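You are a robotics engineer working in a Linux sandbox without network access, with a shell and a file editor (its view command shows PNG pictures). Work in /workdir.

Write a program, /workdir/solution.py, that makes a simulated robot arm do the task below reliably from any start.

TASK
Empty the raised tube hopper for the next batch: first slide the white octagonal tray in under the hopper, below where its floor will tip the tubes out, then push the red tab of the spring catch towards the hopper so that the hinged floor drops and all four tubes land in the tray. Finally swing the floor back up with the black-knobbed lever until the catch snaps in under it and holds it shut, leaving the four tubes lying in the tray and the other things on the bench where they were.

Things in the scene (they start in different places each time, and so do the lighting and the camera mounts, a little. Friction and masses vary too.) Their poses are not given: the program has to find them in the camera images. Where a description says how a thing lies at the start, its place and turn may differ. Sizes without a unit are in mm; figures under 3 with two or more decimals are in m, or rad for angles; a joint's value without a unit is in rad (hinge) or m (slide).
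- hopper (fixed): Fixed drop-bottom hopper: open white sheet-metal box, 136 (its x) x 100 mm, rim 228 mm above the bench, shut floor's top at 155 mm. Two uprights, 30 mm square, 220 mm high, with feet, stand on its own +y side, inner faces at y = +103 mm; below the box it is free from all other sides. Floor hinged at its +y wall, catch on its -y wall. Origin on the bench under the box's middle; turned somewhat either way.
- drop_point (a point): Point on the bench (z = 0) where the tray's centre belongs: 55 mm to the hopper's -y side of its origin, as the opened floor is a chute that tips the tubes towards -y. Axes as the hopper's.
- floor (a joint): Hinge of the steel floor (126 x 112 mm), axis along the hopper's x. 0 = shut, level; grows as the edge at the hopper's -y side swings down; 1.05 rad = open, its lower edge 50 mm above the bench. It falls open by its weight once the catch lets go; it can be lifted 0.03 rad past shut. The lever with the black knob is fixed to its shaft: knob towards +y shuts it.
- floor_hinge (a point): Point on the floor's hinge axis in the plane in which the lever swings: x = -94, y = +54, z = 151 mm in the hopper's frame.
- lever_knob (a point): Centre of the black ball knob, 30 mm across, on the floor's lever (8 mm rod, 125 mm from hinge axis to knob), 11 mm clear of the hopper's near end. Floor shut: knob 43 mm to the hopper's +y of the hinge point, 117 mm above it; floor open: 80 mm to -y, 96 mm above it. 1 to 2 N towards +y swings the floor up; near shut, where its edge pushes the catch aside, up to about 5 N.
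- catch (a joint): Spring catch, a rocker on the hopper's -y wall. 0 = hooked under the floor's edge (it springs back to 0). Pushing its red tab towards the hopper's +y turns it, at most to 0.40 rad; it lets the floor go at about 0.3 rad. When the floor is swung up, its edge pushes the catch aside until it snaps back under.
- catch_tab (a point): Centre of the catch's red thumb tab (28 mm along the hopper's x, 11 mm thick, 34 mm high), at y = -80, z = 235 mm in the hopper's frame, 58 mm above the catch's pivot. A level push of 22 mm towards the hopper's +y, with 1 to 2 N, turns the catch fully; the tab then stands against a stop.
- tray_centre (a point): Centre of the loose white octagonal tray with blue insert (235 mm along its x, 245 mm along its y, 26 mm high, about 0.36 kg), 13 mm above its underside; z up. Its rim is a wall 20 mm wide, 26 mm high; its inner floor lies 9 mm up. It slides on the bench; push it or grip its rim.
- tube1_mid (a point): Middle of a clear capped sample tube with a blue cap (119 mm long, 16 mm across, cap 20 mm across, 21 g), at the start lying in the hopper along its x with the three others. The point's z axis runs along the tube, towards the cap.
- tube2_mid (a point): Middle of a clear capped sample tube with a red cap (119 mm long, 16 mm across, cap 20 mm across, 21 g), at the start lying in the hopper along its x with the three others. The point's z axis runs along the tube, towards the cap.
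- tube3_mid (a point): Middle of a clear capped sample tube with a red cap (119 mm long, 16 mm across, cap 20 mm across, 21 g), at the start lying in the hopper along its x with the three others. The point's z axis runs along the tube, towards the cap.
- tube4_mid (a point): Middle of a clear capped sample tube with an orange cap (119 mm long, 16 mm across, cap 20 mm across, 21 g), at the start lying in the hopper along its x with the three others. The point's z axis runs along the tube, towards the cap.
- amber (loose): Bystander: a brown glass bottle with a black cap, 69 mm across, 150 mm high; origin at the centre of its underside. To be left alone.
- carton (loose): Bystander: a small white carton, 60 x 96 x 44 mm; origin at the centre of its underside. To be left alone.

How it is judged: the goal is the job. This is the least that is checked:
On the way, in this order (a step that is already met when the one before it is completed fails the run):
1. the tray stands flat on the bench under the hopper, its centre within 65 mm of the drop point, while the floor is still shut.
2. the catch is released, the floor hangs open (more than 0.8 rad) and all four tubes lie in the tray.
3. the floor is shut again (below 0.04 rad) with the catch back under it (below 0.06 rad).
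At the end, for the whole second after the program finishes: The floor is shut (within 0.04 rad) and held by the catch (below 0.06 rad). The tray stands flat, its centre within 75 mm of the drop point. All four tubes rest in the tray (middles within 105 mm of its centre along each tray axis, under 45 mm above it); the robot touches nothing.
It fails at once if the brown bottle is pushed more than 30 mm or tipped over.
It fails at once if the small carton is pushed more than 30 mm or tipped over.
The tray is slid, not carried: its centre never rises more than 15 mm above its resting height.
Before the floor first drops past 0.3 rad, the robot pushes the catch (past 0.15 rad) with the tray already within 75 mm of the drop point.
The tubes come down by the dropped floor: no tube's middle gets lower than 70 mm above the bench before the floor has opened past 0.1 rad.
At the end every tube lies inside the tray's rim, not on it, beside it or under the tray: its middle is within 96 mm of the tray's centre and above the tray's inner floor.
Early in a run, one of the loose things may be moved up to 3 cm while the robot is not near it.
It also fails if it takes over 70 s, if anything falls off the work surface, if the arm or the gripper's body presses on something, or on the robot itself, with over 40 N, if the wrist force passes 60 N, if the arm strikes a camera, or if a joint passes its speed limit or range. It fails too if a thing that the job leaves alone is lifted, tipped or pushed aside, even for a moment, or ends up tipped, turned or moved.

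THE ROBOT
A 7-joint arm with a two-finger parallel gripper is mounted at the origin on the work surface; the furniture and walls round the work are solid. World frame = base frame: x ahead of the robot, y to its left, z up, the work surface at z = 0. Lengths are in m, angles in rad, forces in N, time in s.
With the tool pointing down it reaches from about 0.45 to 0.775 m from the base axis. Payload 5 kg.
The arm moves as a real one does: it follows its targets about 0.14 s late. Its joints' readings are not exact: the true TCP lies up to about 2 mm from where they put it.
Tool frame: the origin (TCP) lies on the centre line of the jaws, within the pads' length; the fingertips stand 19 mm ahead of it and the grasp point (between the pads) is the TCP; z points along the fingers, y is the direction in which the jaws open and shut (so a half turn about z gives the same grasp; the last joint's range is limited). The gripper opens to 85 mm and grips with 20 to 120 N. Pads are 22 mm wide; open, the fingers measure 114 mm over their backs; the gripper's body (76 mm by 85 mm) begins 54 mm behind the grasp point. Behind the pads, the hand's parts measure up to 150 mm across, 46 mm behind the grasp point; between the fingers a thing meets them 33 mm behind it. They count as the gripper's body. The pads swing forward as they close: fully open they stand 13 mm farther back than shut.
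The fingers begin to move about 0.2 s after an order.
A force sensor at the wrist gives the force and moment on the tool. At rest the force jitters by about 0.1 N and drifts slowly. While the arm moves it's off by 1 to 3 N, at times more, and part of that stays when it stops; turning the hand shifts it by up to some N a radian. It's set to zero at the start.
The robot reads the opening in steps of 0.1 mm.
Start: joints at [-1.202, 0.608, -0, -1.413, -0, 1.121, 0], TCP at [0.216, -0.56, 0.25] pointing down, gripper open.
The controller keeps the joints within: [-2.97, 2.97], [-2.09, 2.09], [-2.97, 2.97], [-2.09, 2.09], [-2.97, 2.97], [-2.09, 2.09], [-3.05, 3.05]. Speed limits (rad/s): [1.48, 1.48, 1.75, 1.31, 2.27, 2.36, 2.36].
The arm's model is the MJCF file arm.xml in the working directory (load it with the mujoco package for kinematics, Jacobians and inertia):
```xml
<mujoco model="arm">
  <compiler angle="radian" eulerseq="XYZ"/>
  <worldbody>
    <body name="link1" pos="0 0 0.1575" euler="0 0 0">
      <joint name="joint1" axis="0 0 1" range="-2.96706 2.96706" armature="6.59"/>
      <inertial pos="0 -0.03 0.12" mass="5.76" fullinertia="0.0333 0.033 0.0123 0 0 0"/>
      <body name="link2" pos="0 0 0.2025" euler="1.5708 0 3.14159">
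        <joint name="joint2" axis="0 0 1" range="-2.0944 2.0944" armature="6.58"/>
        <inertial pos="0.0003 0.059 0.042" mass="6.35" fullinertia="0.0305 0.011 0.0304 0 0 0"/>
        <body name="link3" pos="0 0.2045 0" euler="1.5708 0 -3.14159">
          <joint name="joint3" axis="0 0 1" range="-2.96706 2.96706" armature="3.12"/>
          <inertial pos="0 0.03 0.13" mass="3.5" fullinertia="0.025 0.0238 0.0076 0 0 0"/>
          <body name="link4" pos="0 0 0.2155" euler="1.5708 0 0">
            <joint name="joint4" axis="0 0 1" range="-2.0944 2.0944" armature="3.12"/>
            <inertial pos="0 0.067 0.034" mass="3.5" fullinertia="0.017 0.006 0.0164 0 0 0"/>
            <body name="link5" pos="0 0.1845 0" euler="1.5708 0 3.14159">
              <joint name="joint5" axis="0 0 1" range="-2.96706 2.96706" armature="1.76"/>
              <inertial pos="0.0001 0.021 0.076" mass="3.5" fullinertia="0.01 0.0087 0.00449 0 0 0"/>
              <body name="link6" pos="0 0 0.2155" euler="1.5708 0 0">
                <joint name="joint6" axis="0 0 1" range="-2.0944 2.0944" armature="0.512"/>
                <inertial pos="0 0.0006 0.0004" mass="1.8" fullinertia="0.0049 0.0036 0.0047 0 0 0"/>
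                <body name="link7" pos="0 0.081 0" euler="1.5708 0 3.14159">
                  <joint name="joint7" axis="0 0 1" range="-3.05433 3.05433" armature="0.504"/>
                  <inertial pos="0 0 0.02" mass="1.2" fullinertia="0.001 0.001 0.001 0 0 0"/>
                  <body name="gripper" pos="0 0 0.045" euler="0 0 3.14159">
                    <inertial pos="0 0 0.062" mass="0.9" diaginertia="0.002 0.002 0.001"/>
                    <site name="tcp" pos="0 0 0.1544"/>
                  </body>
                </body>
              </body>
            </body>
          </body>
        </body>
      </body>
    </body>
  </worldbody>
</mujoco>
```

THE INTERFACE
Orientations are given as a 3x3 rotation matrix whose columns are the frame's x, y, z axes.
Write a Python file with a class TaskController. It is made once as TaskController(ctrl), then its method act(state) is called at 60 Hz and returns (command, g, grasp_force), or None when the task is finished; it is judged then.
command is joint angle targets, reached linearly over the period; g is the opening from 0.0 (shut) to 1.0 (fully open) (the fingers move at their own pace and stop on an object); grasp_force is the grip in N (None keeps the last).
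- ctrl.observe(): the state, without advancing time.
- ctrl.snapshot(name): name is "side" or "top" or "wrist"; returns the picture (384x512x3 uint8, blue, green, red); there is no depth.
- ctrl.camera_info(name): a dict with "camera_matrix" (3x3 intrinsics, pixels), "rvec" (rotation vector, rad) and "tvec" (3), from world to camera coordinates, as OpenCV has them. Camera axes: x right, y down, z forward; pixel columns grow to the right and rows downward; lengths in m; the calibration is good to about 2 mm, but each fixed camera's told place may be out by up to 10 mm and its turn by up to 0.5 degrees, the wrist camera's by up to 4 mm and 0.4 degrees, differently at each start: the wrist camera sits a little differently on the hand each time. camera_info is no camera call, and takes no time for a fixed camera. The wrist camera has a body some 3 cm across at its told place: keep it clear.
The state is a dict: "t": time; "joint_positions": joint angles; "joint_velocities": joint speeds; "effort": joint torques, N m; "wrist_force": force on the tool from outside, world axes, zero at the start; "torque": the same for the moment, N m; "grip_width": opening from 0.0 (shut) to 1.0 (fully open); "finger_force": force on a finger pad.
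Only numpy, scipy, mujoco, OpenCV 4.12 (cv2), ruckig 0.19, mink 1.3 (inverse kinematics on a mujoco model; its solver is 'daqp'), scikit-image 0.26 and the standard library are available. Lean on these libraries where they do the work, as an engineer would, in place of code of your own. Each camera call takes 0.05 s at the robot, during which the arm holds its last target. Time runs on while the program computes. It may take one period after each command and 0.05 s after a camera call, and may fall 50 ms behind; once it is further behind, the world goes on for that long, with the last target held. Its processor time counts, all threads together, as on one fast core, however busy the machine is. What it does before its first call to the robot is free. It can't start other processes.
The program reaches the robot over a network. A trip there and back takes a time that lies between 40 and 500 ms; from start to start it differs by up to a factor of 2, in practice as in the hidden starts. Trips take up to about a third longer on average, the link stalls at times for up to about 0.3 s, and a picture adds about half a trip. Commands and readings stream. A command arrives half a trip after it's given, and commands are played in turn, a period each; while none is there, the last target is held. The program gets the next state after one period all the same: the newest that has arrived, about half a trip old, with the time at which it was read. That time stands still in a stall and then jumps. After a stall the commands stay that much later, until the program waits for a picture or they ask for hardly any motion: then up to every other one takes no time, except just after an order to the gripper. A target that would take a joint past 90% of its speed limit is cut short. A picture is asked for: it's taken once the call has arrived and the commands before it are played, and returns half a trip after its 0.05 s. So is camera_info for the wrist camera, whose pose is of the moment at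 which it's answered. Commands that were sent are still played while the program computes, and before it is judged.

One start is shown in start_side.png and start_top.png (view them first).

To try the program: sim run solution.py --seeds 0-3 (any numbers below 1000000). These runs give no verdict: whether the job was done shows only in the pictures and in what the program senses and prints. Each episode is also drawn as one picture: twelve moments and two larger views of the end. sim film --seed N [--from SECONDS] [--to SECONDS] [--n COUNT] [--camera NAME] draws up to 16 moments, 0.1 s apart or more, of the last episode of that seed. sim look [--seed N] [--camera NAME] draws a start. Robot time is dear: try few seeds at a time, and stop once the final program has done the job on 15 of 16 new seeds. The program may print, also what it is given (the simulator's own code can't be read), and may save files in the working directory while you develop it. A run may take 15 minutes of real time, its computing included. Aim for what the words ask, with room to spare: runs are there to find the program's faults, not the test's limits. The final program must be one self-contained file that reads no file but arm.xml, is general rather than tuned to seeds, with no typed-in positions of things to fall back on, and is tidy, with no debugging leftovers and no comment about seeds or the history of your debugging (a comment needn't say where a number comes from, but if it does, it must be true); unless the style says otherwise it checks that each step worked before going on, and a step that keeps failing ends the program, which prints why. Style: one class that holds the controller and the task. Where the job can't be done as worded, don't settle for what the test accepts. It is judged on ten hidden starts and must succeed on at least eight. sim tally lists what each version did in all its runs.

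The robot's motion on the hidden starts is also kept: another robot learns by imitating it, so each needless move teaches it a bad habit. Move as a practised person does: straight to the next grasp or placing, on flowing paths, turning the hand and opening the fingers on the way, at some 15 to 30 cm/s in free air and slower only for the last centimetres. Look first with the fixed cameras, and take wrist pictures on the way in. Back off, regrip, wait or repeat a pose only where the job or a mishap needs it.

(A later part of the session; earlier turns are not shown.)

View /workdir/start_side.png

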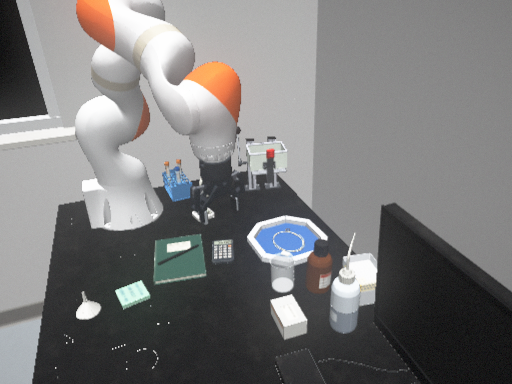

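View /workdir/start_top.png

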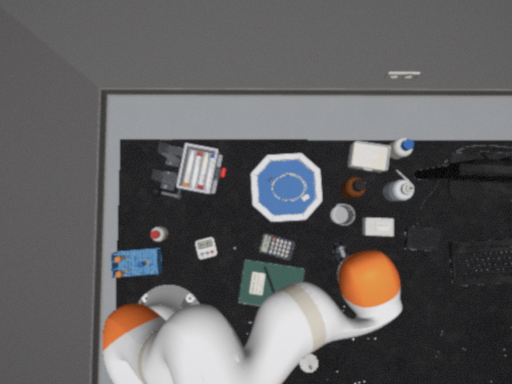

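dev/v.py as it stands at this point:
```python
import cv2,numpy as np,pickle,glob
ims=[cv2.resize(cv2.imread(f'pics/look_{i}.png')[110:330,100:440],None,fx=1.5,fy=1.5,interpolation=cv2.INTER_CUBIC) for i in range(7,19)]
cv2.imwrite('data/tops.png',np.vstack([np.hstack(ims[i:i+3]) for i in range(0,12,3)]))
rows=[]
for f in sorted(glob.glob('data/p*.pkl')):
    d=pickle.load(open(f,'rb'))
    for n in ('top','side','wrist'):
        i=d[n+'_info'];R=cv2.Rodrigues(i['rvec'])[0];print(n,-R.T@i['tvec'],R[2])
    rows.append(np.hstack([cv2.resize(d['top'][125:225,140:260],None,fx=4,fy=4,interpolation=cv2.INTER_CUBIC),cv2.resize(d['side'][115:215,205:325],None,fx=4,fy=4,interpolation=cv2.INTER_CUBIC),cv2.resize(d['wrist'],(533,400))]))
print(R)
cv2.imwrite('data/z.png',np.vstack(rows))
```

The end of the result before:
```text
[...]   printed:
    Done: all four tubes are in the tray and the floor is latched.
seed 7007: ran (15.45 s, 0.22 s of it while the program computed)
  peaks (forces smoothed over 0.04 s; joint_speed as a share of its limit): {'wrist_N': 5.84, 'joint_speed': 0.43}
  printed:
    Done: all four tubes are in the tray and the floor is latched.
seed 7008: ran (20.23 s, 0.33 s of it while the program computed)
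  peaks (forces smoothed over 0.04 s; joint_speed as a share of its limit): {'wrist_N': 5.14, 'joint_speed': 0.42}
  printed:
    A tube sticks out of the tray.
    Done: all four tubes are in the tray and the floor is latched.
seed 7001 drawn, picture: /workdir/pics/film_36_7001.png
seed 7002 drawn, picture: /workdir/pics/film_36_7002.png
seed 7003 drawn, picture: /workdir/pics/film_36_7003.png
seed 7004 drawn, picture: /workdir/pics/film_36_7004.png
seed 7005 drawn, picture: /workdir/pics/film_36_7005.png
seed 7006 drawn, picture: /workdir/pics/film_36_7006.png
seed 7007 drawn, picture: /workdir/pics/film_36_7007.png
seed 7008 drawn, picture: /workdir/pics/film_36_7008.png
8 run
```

```bash
cd /workdir; cat > dev/ends.py <<'E'
import cv2,numpy as np,sys,glob
o=[]
for s in sys.argv[1:]:
    f=sorted(glob.glob(f'pics/film_*_{s}.png'))[-1];im=cv2.imread(f)
    z=lambda a,w,h:cv2.resize(a,(w,h),interpolation=cv2.INTER_CUBIC)
    t=np.hstack([z(im[675+125:675+300,600+110:600+510],457,200),z(im[450+80:450+130,900+118:900+188],280,200)])
    cv2.putText(t,s,(4,195),0,.6,(0,255,255),2);o.append(t)
cv2.imwrite('data/z.png',np.vstack([np.hstack(o[i:i+2]) for i in range(0,len(o),2)]))
E
python dev/ends.py $(seq 7001 7008); sim film --seed 7008 --from 9.2 --to 16 --n 16 --camera wrist
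```

View /workdir/data/z.png

View /workdir/pics/part_7_7008.png

View /workdir/pics/film_36_7001.png

```text
picture: /workdir/pics/part_7_7008.png
```

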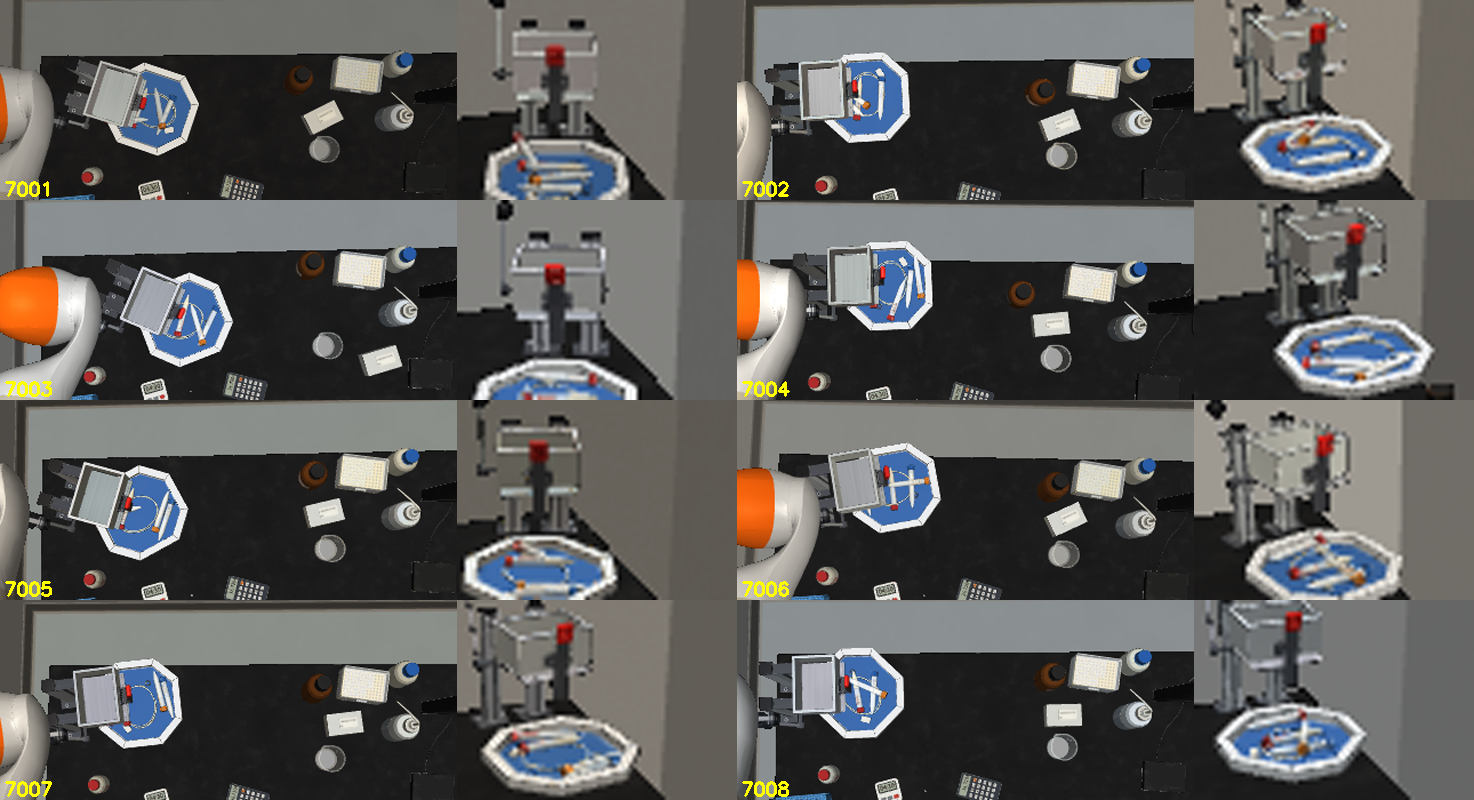

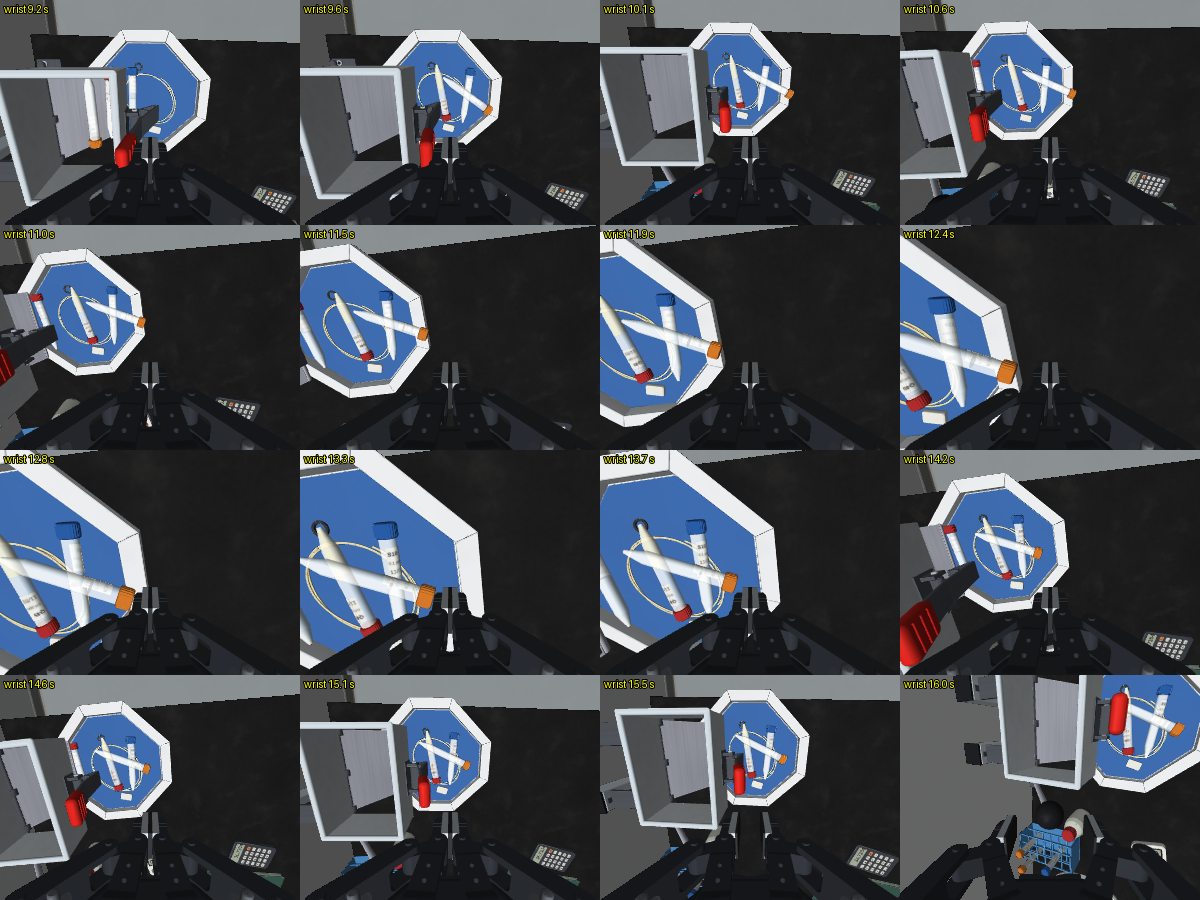

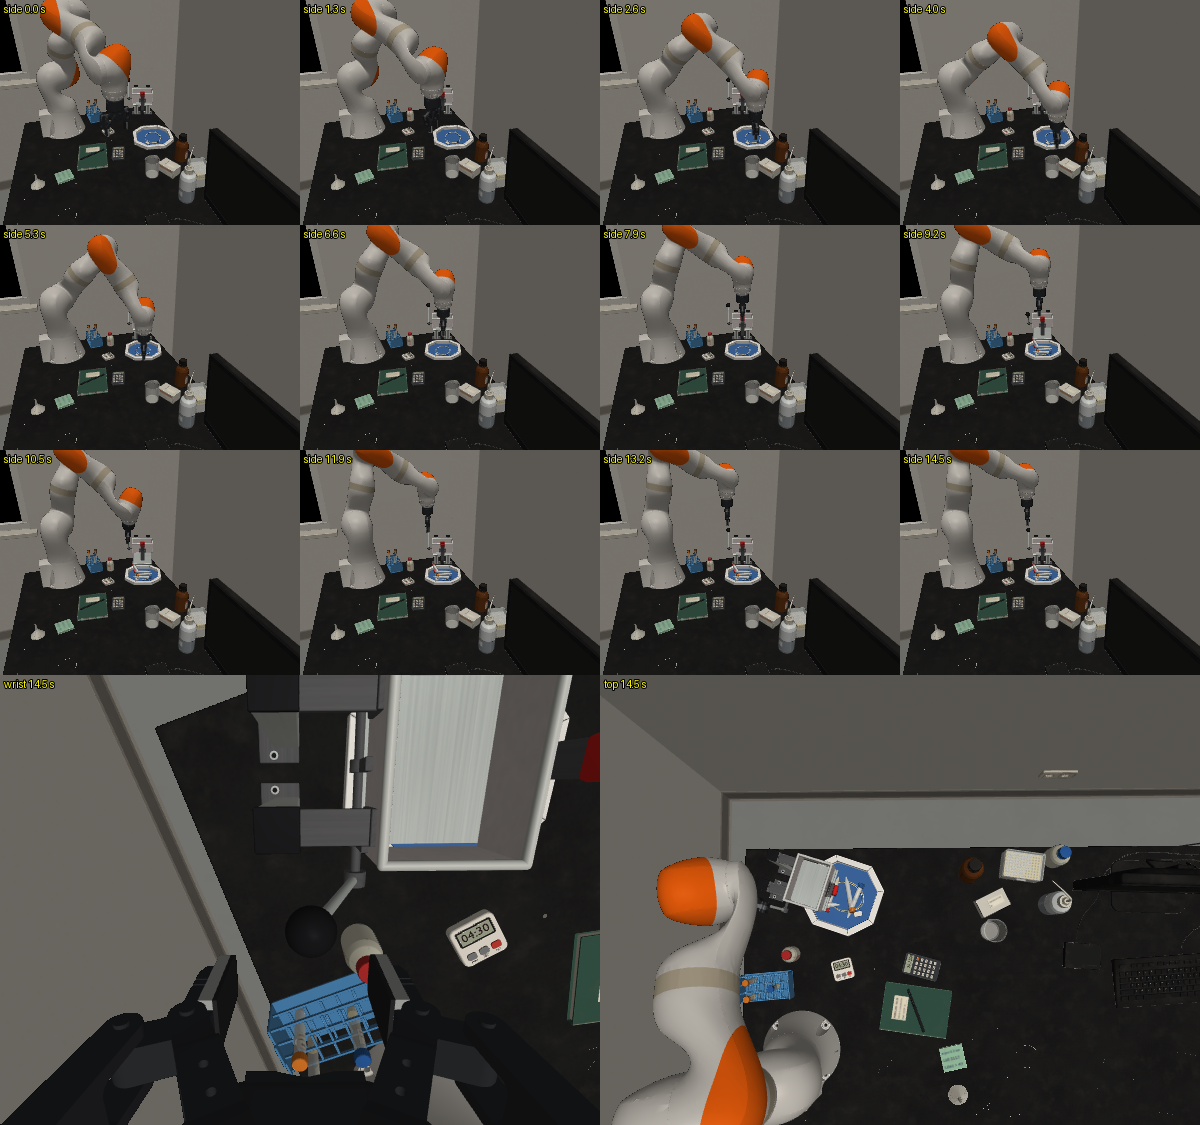

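```bash
cd /workdir; for s in 7001 7002 7005 7006; do sim film --seed $s --from 13.9 --to 14 --n 1 --camera side; done; sim film --seed 7001 --from 8.2 --to 9.3 --n 12 --camera side; python -c "
import cv2,glob
for f in sorted(glob.glob('pics/part_*_700[1256].png')):print(f,cv2.imread(f).shape)"
```

```text
picture: /workdir/pics/part_8_7001.png
picture: /workdir/pics/part_9_7002.png
picture: /workdir/pics/part_10_7005.png
picture: /workdir/pics/part_11_7006.png
picture: /workdir/pics/part_12_7001.png
pics/part_10_7005.png (450, 1200, 3)
pics/part_11_7006.png (450, 1200, 3)
pics/part_12_7001.png (675, 1200, 3)
pics/part_8_7001.png (450, 1200, 3)
pics/part_9_7002.png (450, 1200, 3)
```

```bash
cd /workdir; python -c "
import cv2,numpy as np
z=lambda a,f:cv2.resize(a,None,fx=f,fy=f,interpolation=cv2.INTER_CUBIC)
top=np.hstack([z(cv2.imread('pics/'+f)[205:285,240:360],3) for f in ['part_8_7001.png','part_9_7002.png','part_10_7005.png','part_11_7006.png']])
im=cv2.imread('pics/part_12_7001.png');t=[z(im[k//4*225+85:k//4*225+140,k%4*300+120:k%4*300+168],5) for k in range(12)]
cv2.imwrite('data/z.png',np.vstack([top,np.hstack(t[:6]),np.hstack(t[6:])]))"
```

View /workdir/data/z.png

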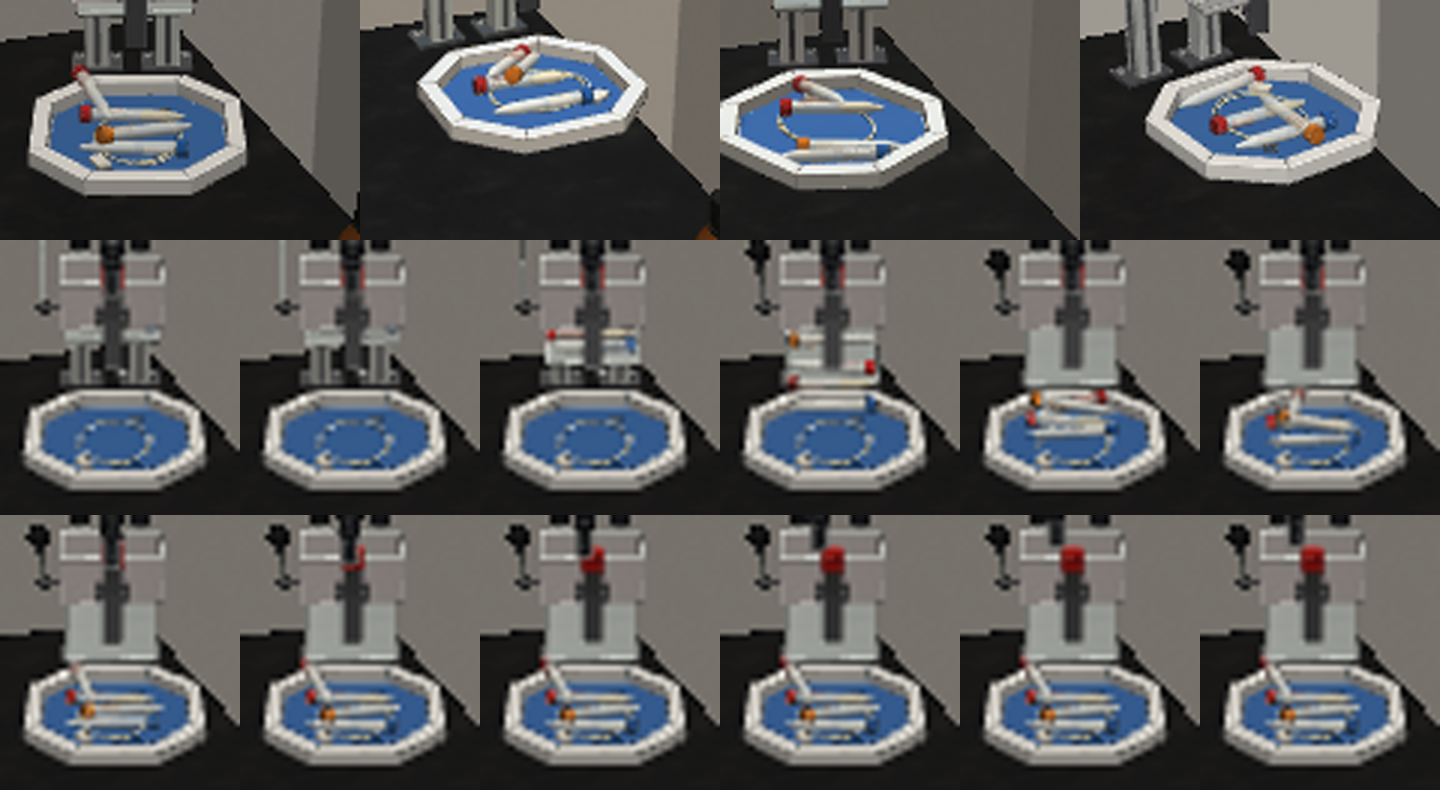

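```bash
cd /workdir; sim run solution.py --seeds 7009-7016 | grep -v drawn; python dev/ends.py $(seq 7009 7016); cp data/z.png data/y.png; for s in 7003 7004 7007 7008 $(seq 7009 7016); do sim film --seed $s --from 13.9 --to 70 --n 2 --camera side >/dev/null; done; python -c "
import cv2,numpy as np,glob
o=[]
for s in [7003,7004,7007,7008,*range(7009,7017)]:
    t=cv2.resize(cv2.imread(glob.glob(f'pics/part_*_{s}.png')[0] if s!=7008 else max(glob.glob('pics/part_*_7008.png'),key=lambda f:int(f.split('_')[1])))[150:290,840:970],None,fx=3,fy=3,interpolation=cv2.INTER_CUBIC);cv2.putText(t,str(s),(4,410),0,.7,(0,255,255),2);o.append(t)
cv2.imwrite('data/z.png',np.vstack([np.hstack(o[i:i+4]) for i in (0,4,8)]))"
```

View /workdir/data/y.png

View /workdir/data/z.png

```text
seed 7009: ran (22.16 s, 0.24 s of it while the program computed)
  peaks (forces smoothed over 0.04 s; joint_speed as a share of its limit): {'wrist_N': 5.62, 'joint_speed': 0.49}
  printed:
    The tray is not in its place.
    Done: all four tubes are in the tray and the floor is latched.
seed 7010: ran (14.83 s, 0.16 s of it while the program computed)
  peaks (forces smoothed over 0.04 s; joint_speed as a share of its limit): {'wrist_N': 5.62, 'joint_speed': 0.41}
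  printed:
    Done: all four tubes are in the tray and the floor is latched.
seed 7011: ran (15.87 s, 0.23 s of it while the program computed)
  peaks (forces smoothed over 0.04 s; joint_speed as a share of its limit): {'wrist_N': 5.72, 'joint_speed': 0.4}
  printed:
    Done: all four tubes are in the tray and the floor is latched.
seed 7012: ran (15.18 s, 0.25 s of it while the program computed)
  peaks (forces smoothed over 0.04 s; joint_speed as a share of its limit): {'wrist_N': 11.05, 'joint_speed': 0.38}
  printed:
    Done: all four tubes are in the tray and the floor is latched.
seed 7013: ran (15.33 s, 0.2 s of it while the program computed)
  peaks (forces smoothed over 0.04 s; joint_speed as a share of its limit): {'wrist_N': 5.86, 'joint_speed': 0.35}
  printed:
    Done: all four tubes are in the tray and the floor is latched.
seed 7014: ran (14.47 s, 0.12 s of it while the program computed)
  peaks (forces smoothed over 0.04 s; joint_speed as a share of its limit): {'wrist_N': 5.77, 'joint_speed': 0.47}
  printed:
    Done: all four tubes are in the tray and the floor is latched.
seed 7015: ran (14.57 s, 0.12 s of it while the program computed)
  peaks (forces smoothed over 0.04 s; joint_speed as a share of its limit): {'wrist_N': 6.72, 'joint_speed': 0.43}
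  printed:
    Done: all four tubes are in the tray and the floor is latched.
seed 7016: ran (14.68 s, 0.14 s of it while the program computed)
  peaks (forces smoothed over 0.04 s; joint_speed as a share of its limit): {'wrist_N': 4.9, 'joint_speed': 0.41}
  printed:
    Done: all four tubes are in the tray and the floor is latched.
8 run
```

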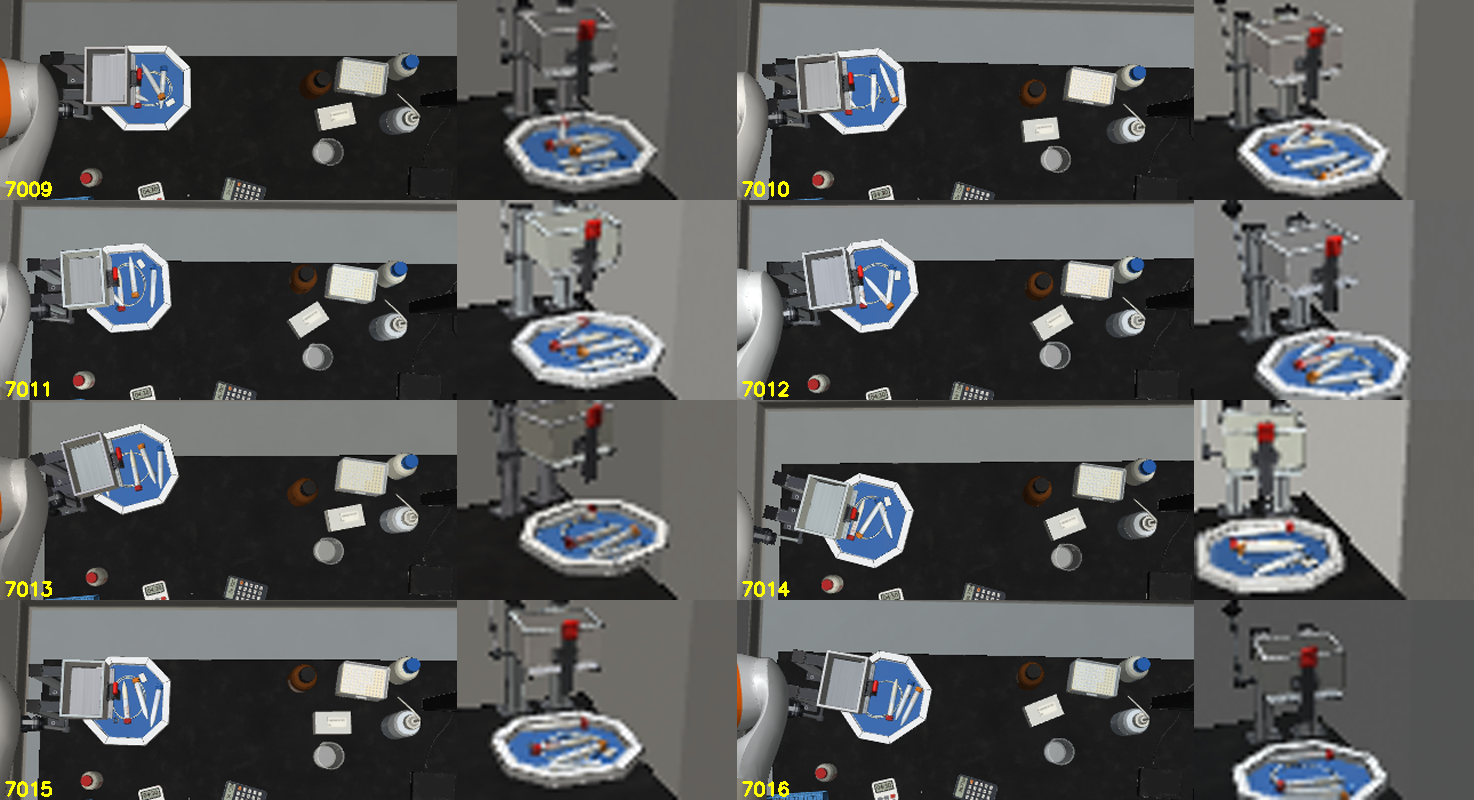

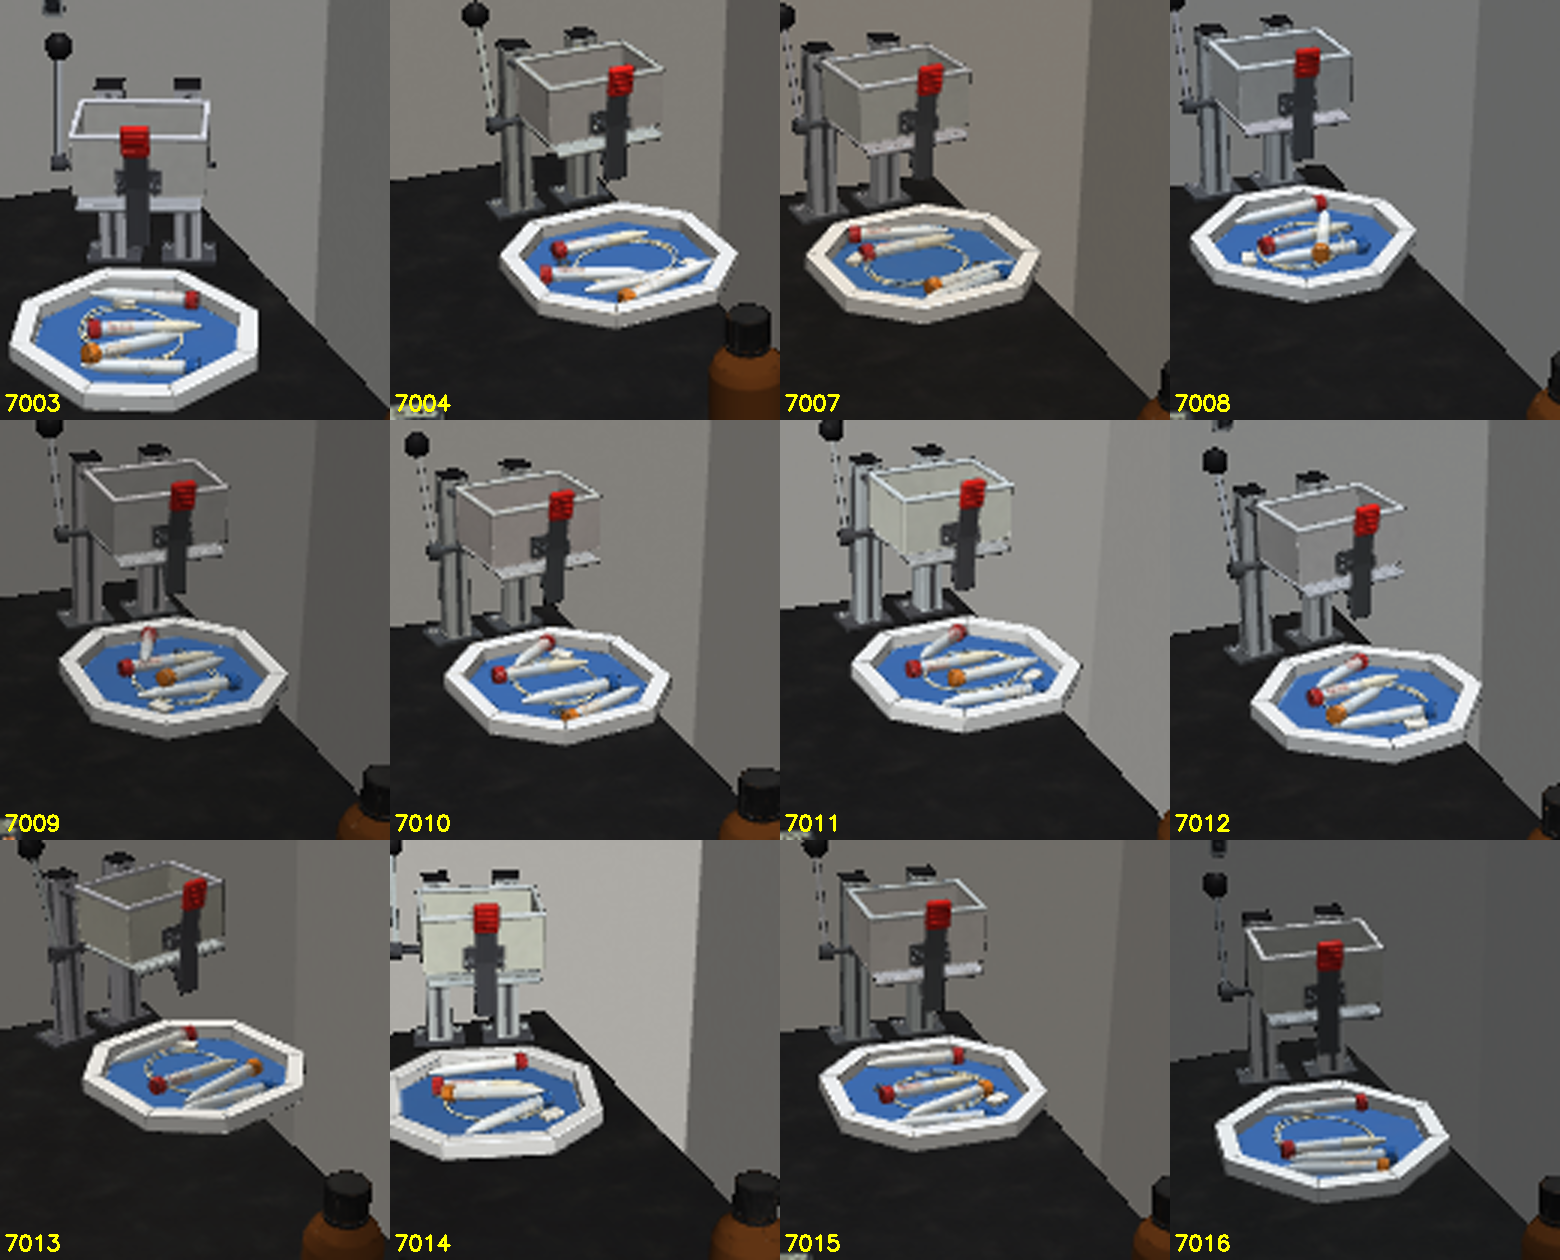

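```bash
cd /workdir; sim film --seed 7009 --from 0 --to 12 --n 16 --camera top; cp $(ls -t pics/part_*_7009.png | head -1) data/y.png; for s in $(seq 7001 7016); do sim film --seed $s --from 0 --to 70 --n 2 --camera top >/dev/null; done; python -c "
import cv2,numpy as np,glob
o=[]
for s in range(7001,7017):
    im=cv2.imread(max(glob.glob(f'pics/part_*_{s}.png'),key=lambda f:int(f.split('_')[1])));a,b=im[:,:600],im[:,600:]
    t=cv2.addWeighted(cv2.absdiff(a,b),3,b,.35,0)[135:335,130:530].copy();cv2.putText(t,str(s),(4,15),0,.5,(0,255,255),1);o.append(t)
cv2.imwrite('data/z.png',np.vstack([np.hstack(o[i:i+4]) for i in range(0,16,4)]))"; sim tally | tail -30
```

View /workdir/data/y.png

View /workdir/data/z.png

```text
picture: /workdir/pics/part_25_7009.png
versions 1-1: 4 runs
version 2, dev/explore.py: 2 runs, on seeds 1-2; peak wrist force 2 N, highest fall 0 mm, largest shift of a thing to be left alone 0 mm
version 3, dev/dbg.py: 1 runs, on seeds 1; peak wrist force 64 N, highest fall 90 mm, largest shift of a thing to be left alone 0 mm
version 4, dev/dbg.py: 1 runs, on seeds 1; peak wrist force 62 N, highest fall 94 mm, largest shift of a thing to be left alone 0 mm
version 5, dev/dbg.py: 1 runs, on seeds 1; peak wrist force 16 N, highest fall 78 mm, largest shift of a thing to be left alone 0 mm
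version 6, dev/dbg.py: 1 runs, on seeds 1; peak wrist force 29 N, highest fall 78 mm, largest shift of a thing to be left alone 0 mm
version 7, dev/dbg.py: 4 runs, on seeds 2-3,11,23; peak wrist force 7 N, highest fall 97 mm, largest shift of a thing to be left alone 1 mm
version 8, dev/dbg.py: 4 runs, on seeds 2-3,10,32; peak wrist force 7 N, highest fall 88 mm, largest shift of a thing to be left alone 1 mm
version 9, dev/f1.py: 1 runs, on seeds 10; peak wrist force 8 N, highest fall 97 mm, largest shift of a thing to be left alone 1 mm
version 10, dev/f2.py: 3 runs, on seeds 2,10,32; peak wrist force 6 N, highest fall 759 mm, largest shift of a thing to be left alone 1 mm
version 11, dev/dbg.py: 4 runs, on seeds 40,43,62,82; peak wrist force 7 N, highest fall 84 mm, largest shift of a thing to be left alone 1 mm
version 12, dev/dbg.py: 2 runs, on seeds 40,87; peak wrist force 6 N, highest fall 87 mm, largest shift of a thing to be left alone 0 mm
version 13, solution.py as it stands: 16 runs, on seeds 7001-7016; peak wrist force 11 N, highest fall 101 mm, largest shift of a thing to be left alone 1 mm
```

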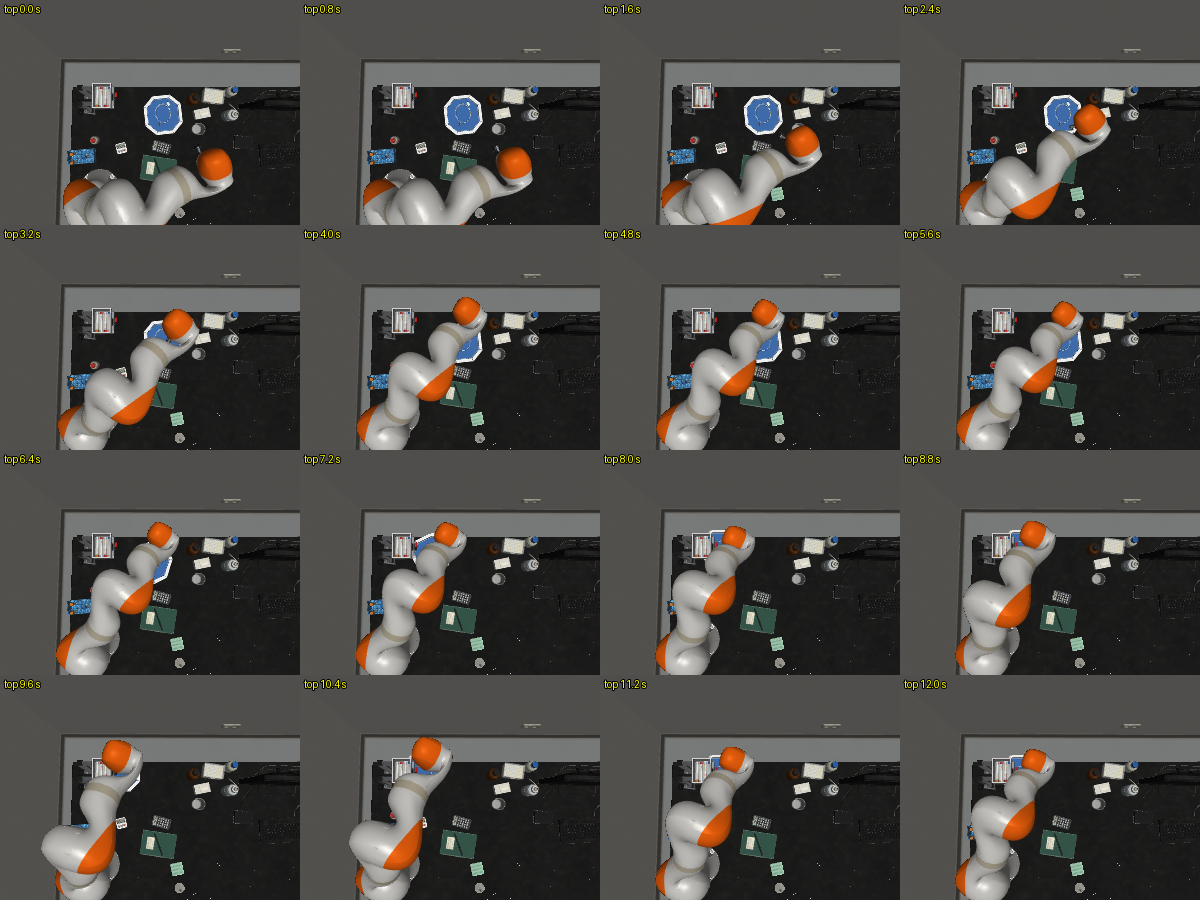

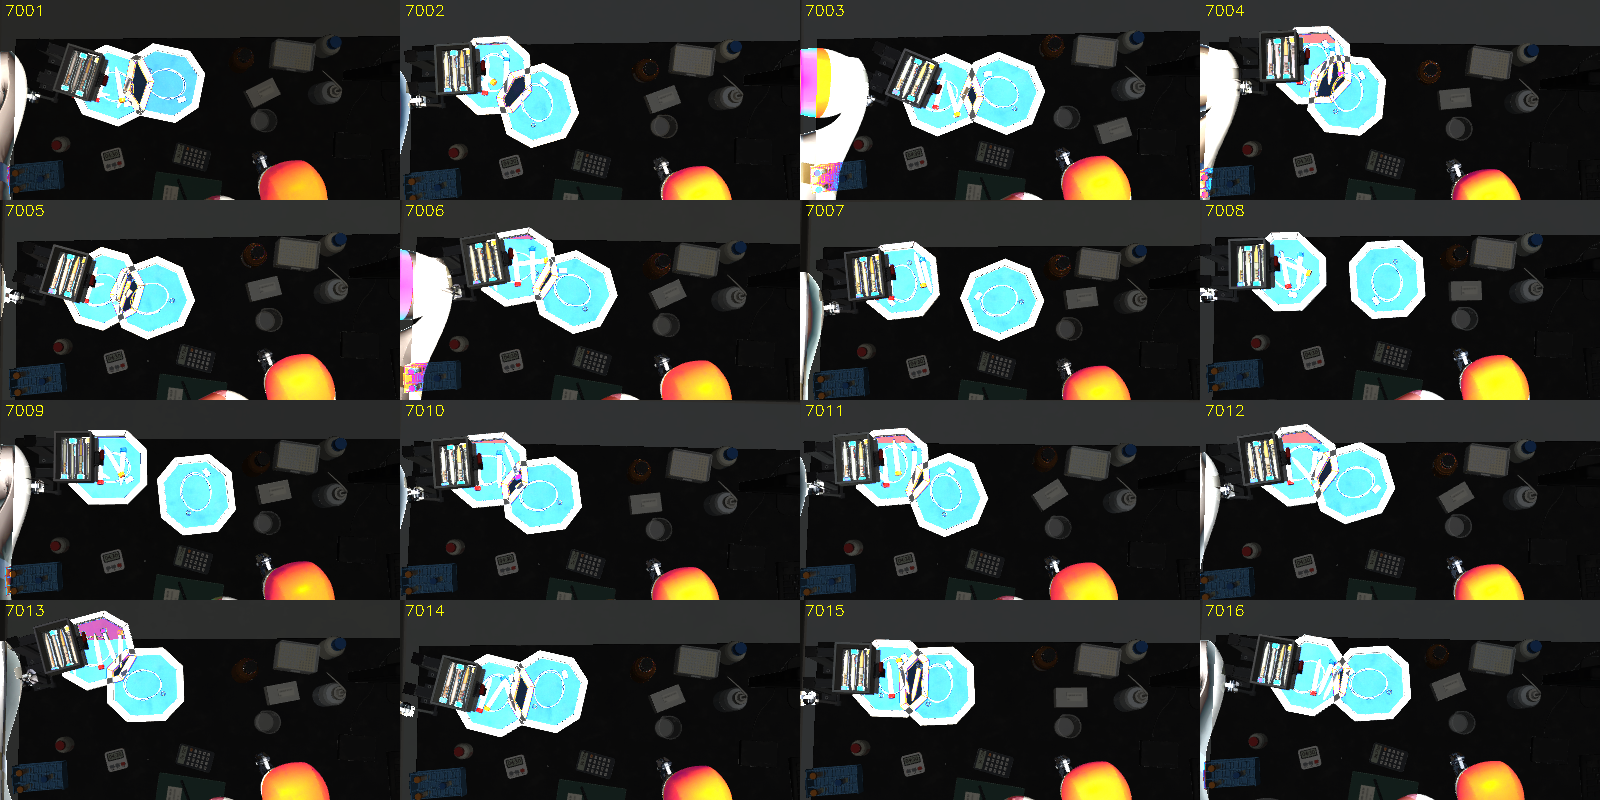

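```bash
cd /workdir; grep -nE "print\(|dbg|seed|open\(|pickle|^class " solution.py; wc -l solution.py; rm -rf __pycache__; sim tally solution.py
```

```text
61:class TaskController:
86:            print(f"Stopped: {failure}.")
100:            print(f"The hopper is empty and latched, but these caps cannot be seen in the tray: {', '.join(unseen)}.")
102:            print("Done: all four tubes are in the tray and the floor is latched.")
129:                print("Missed the tray's rim.")
142:            print("The tray is not in its place.")
185:            print("The floor has not dropped.")
195:            print("A tube sticks out of the tray.")
218:            if not self.floor_is_open(self.look("wrist")):
220:            print("The catch has not caught the floor.")
609:    def floor_is_open(self, view):
647 solution.py
versions 1-1: 4 runs
version 2, dev/explore.py: 2 runs, on seeds 1-2; peak wrist force 2 N, highest fall 0 mm, largest shift of a thing to be left alone 0 mm
version 3, dev/dbg.py: 1 runs, on seeds 1; peak wrist force 64 N, highest fall 90 mm, largest shift of a thing to be left alone 0 mm
version 4, dev/dbg.py: 1 runs, on seeds 1; peak wrist force 62 N, highest fall 94 mm, largest shift of a thing to be left alone 0 mm
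version 5, dev/dbg.py: 1 runs, on seeds 1; peak wrist force 16 N, highest fall 78 mm, largest shift of a thing to be left alone 0 mm
version 6, dev/dbg.py: 1 runs, on seeds 1; peak wrist force 29 N, highest fall 78 mm, largest shift of a thing to be left alone 0 mm
version 7, dev/dbg.py: 4 runs, on seeds 2-3,11,23; peak wrist force 7 N, highest fall 97 mm, largest shift of a thing to be left alone 1 mm
version 8, dev/dbg.py: 4 runs, on seeds 2-3,10,32; peak wrist force 7 N, highest fall 88 mm, largest shift of a thing to be left alone 1 mm
version 9, dev/f1.py: 1 runs, on seeds 10; peak wrist force 8 N, highest fall 97 mm, largest shift of a thing to be left alone 1 mm
version 10, dev/f2.py: 3 runs, on seeds 2,10,32; peak wrist force 6 N, highest fall 759 mm, largest shift of a thing to be left alone 1 mm
version 11, dev/dbg.py: 4 runs, on seeds 40,43,62,82; peak wrist force 7 N, highest fall 84 mm, largest shift of a thing to be left alone 1 mm
version 12, dev/dbg.py: 2 runs, on seeds 40,87; peak wrist force 6 N, highest fall 87 mm, largest shift of a thing to be left alone 0 mm
version 13, solution.py as it stands: 16 runs, on seeds 7001-7016; peak wrist force 11 N, highest fall 101 mm, largest shift of a thing to be left alone 1 mm
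```

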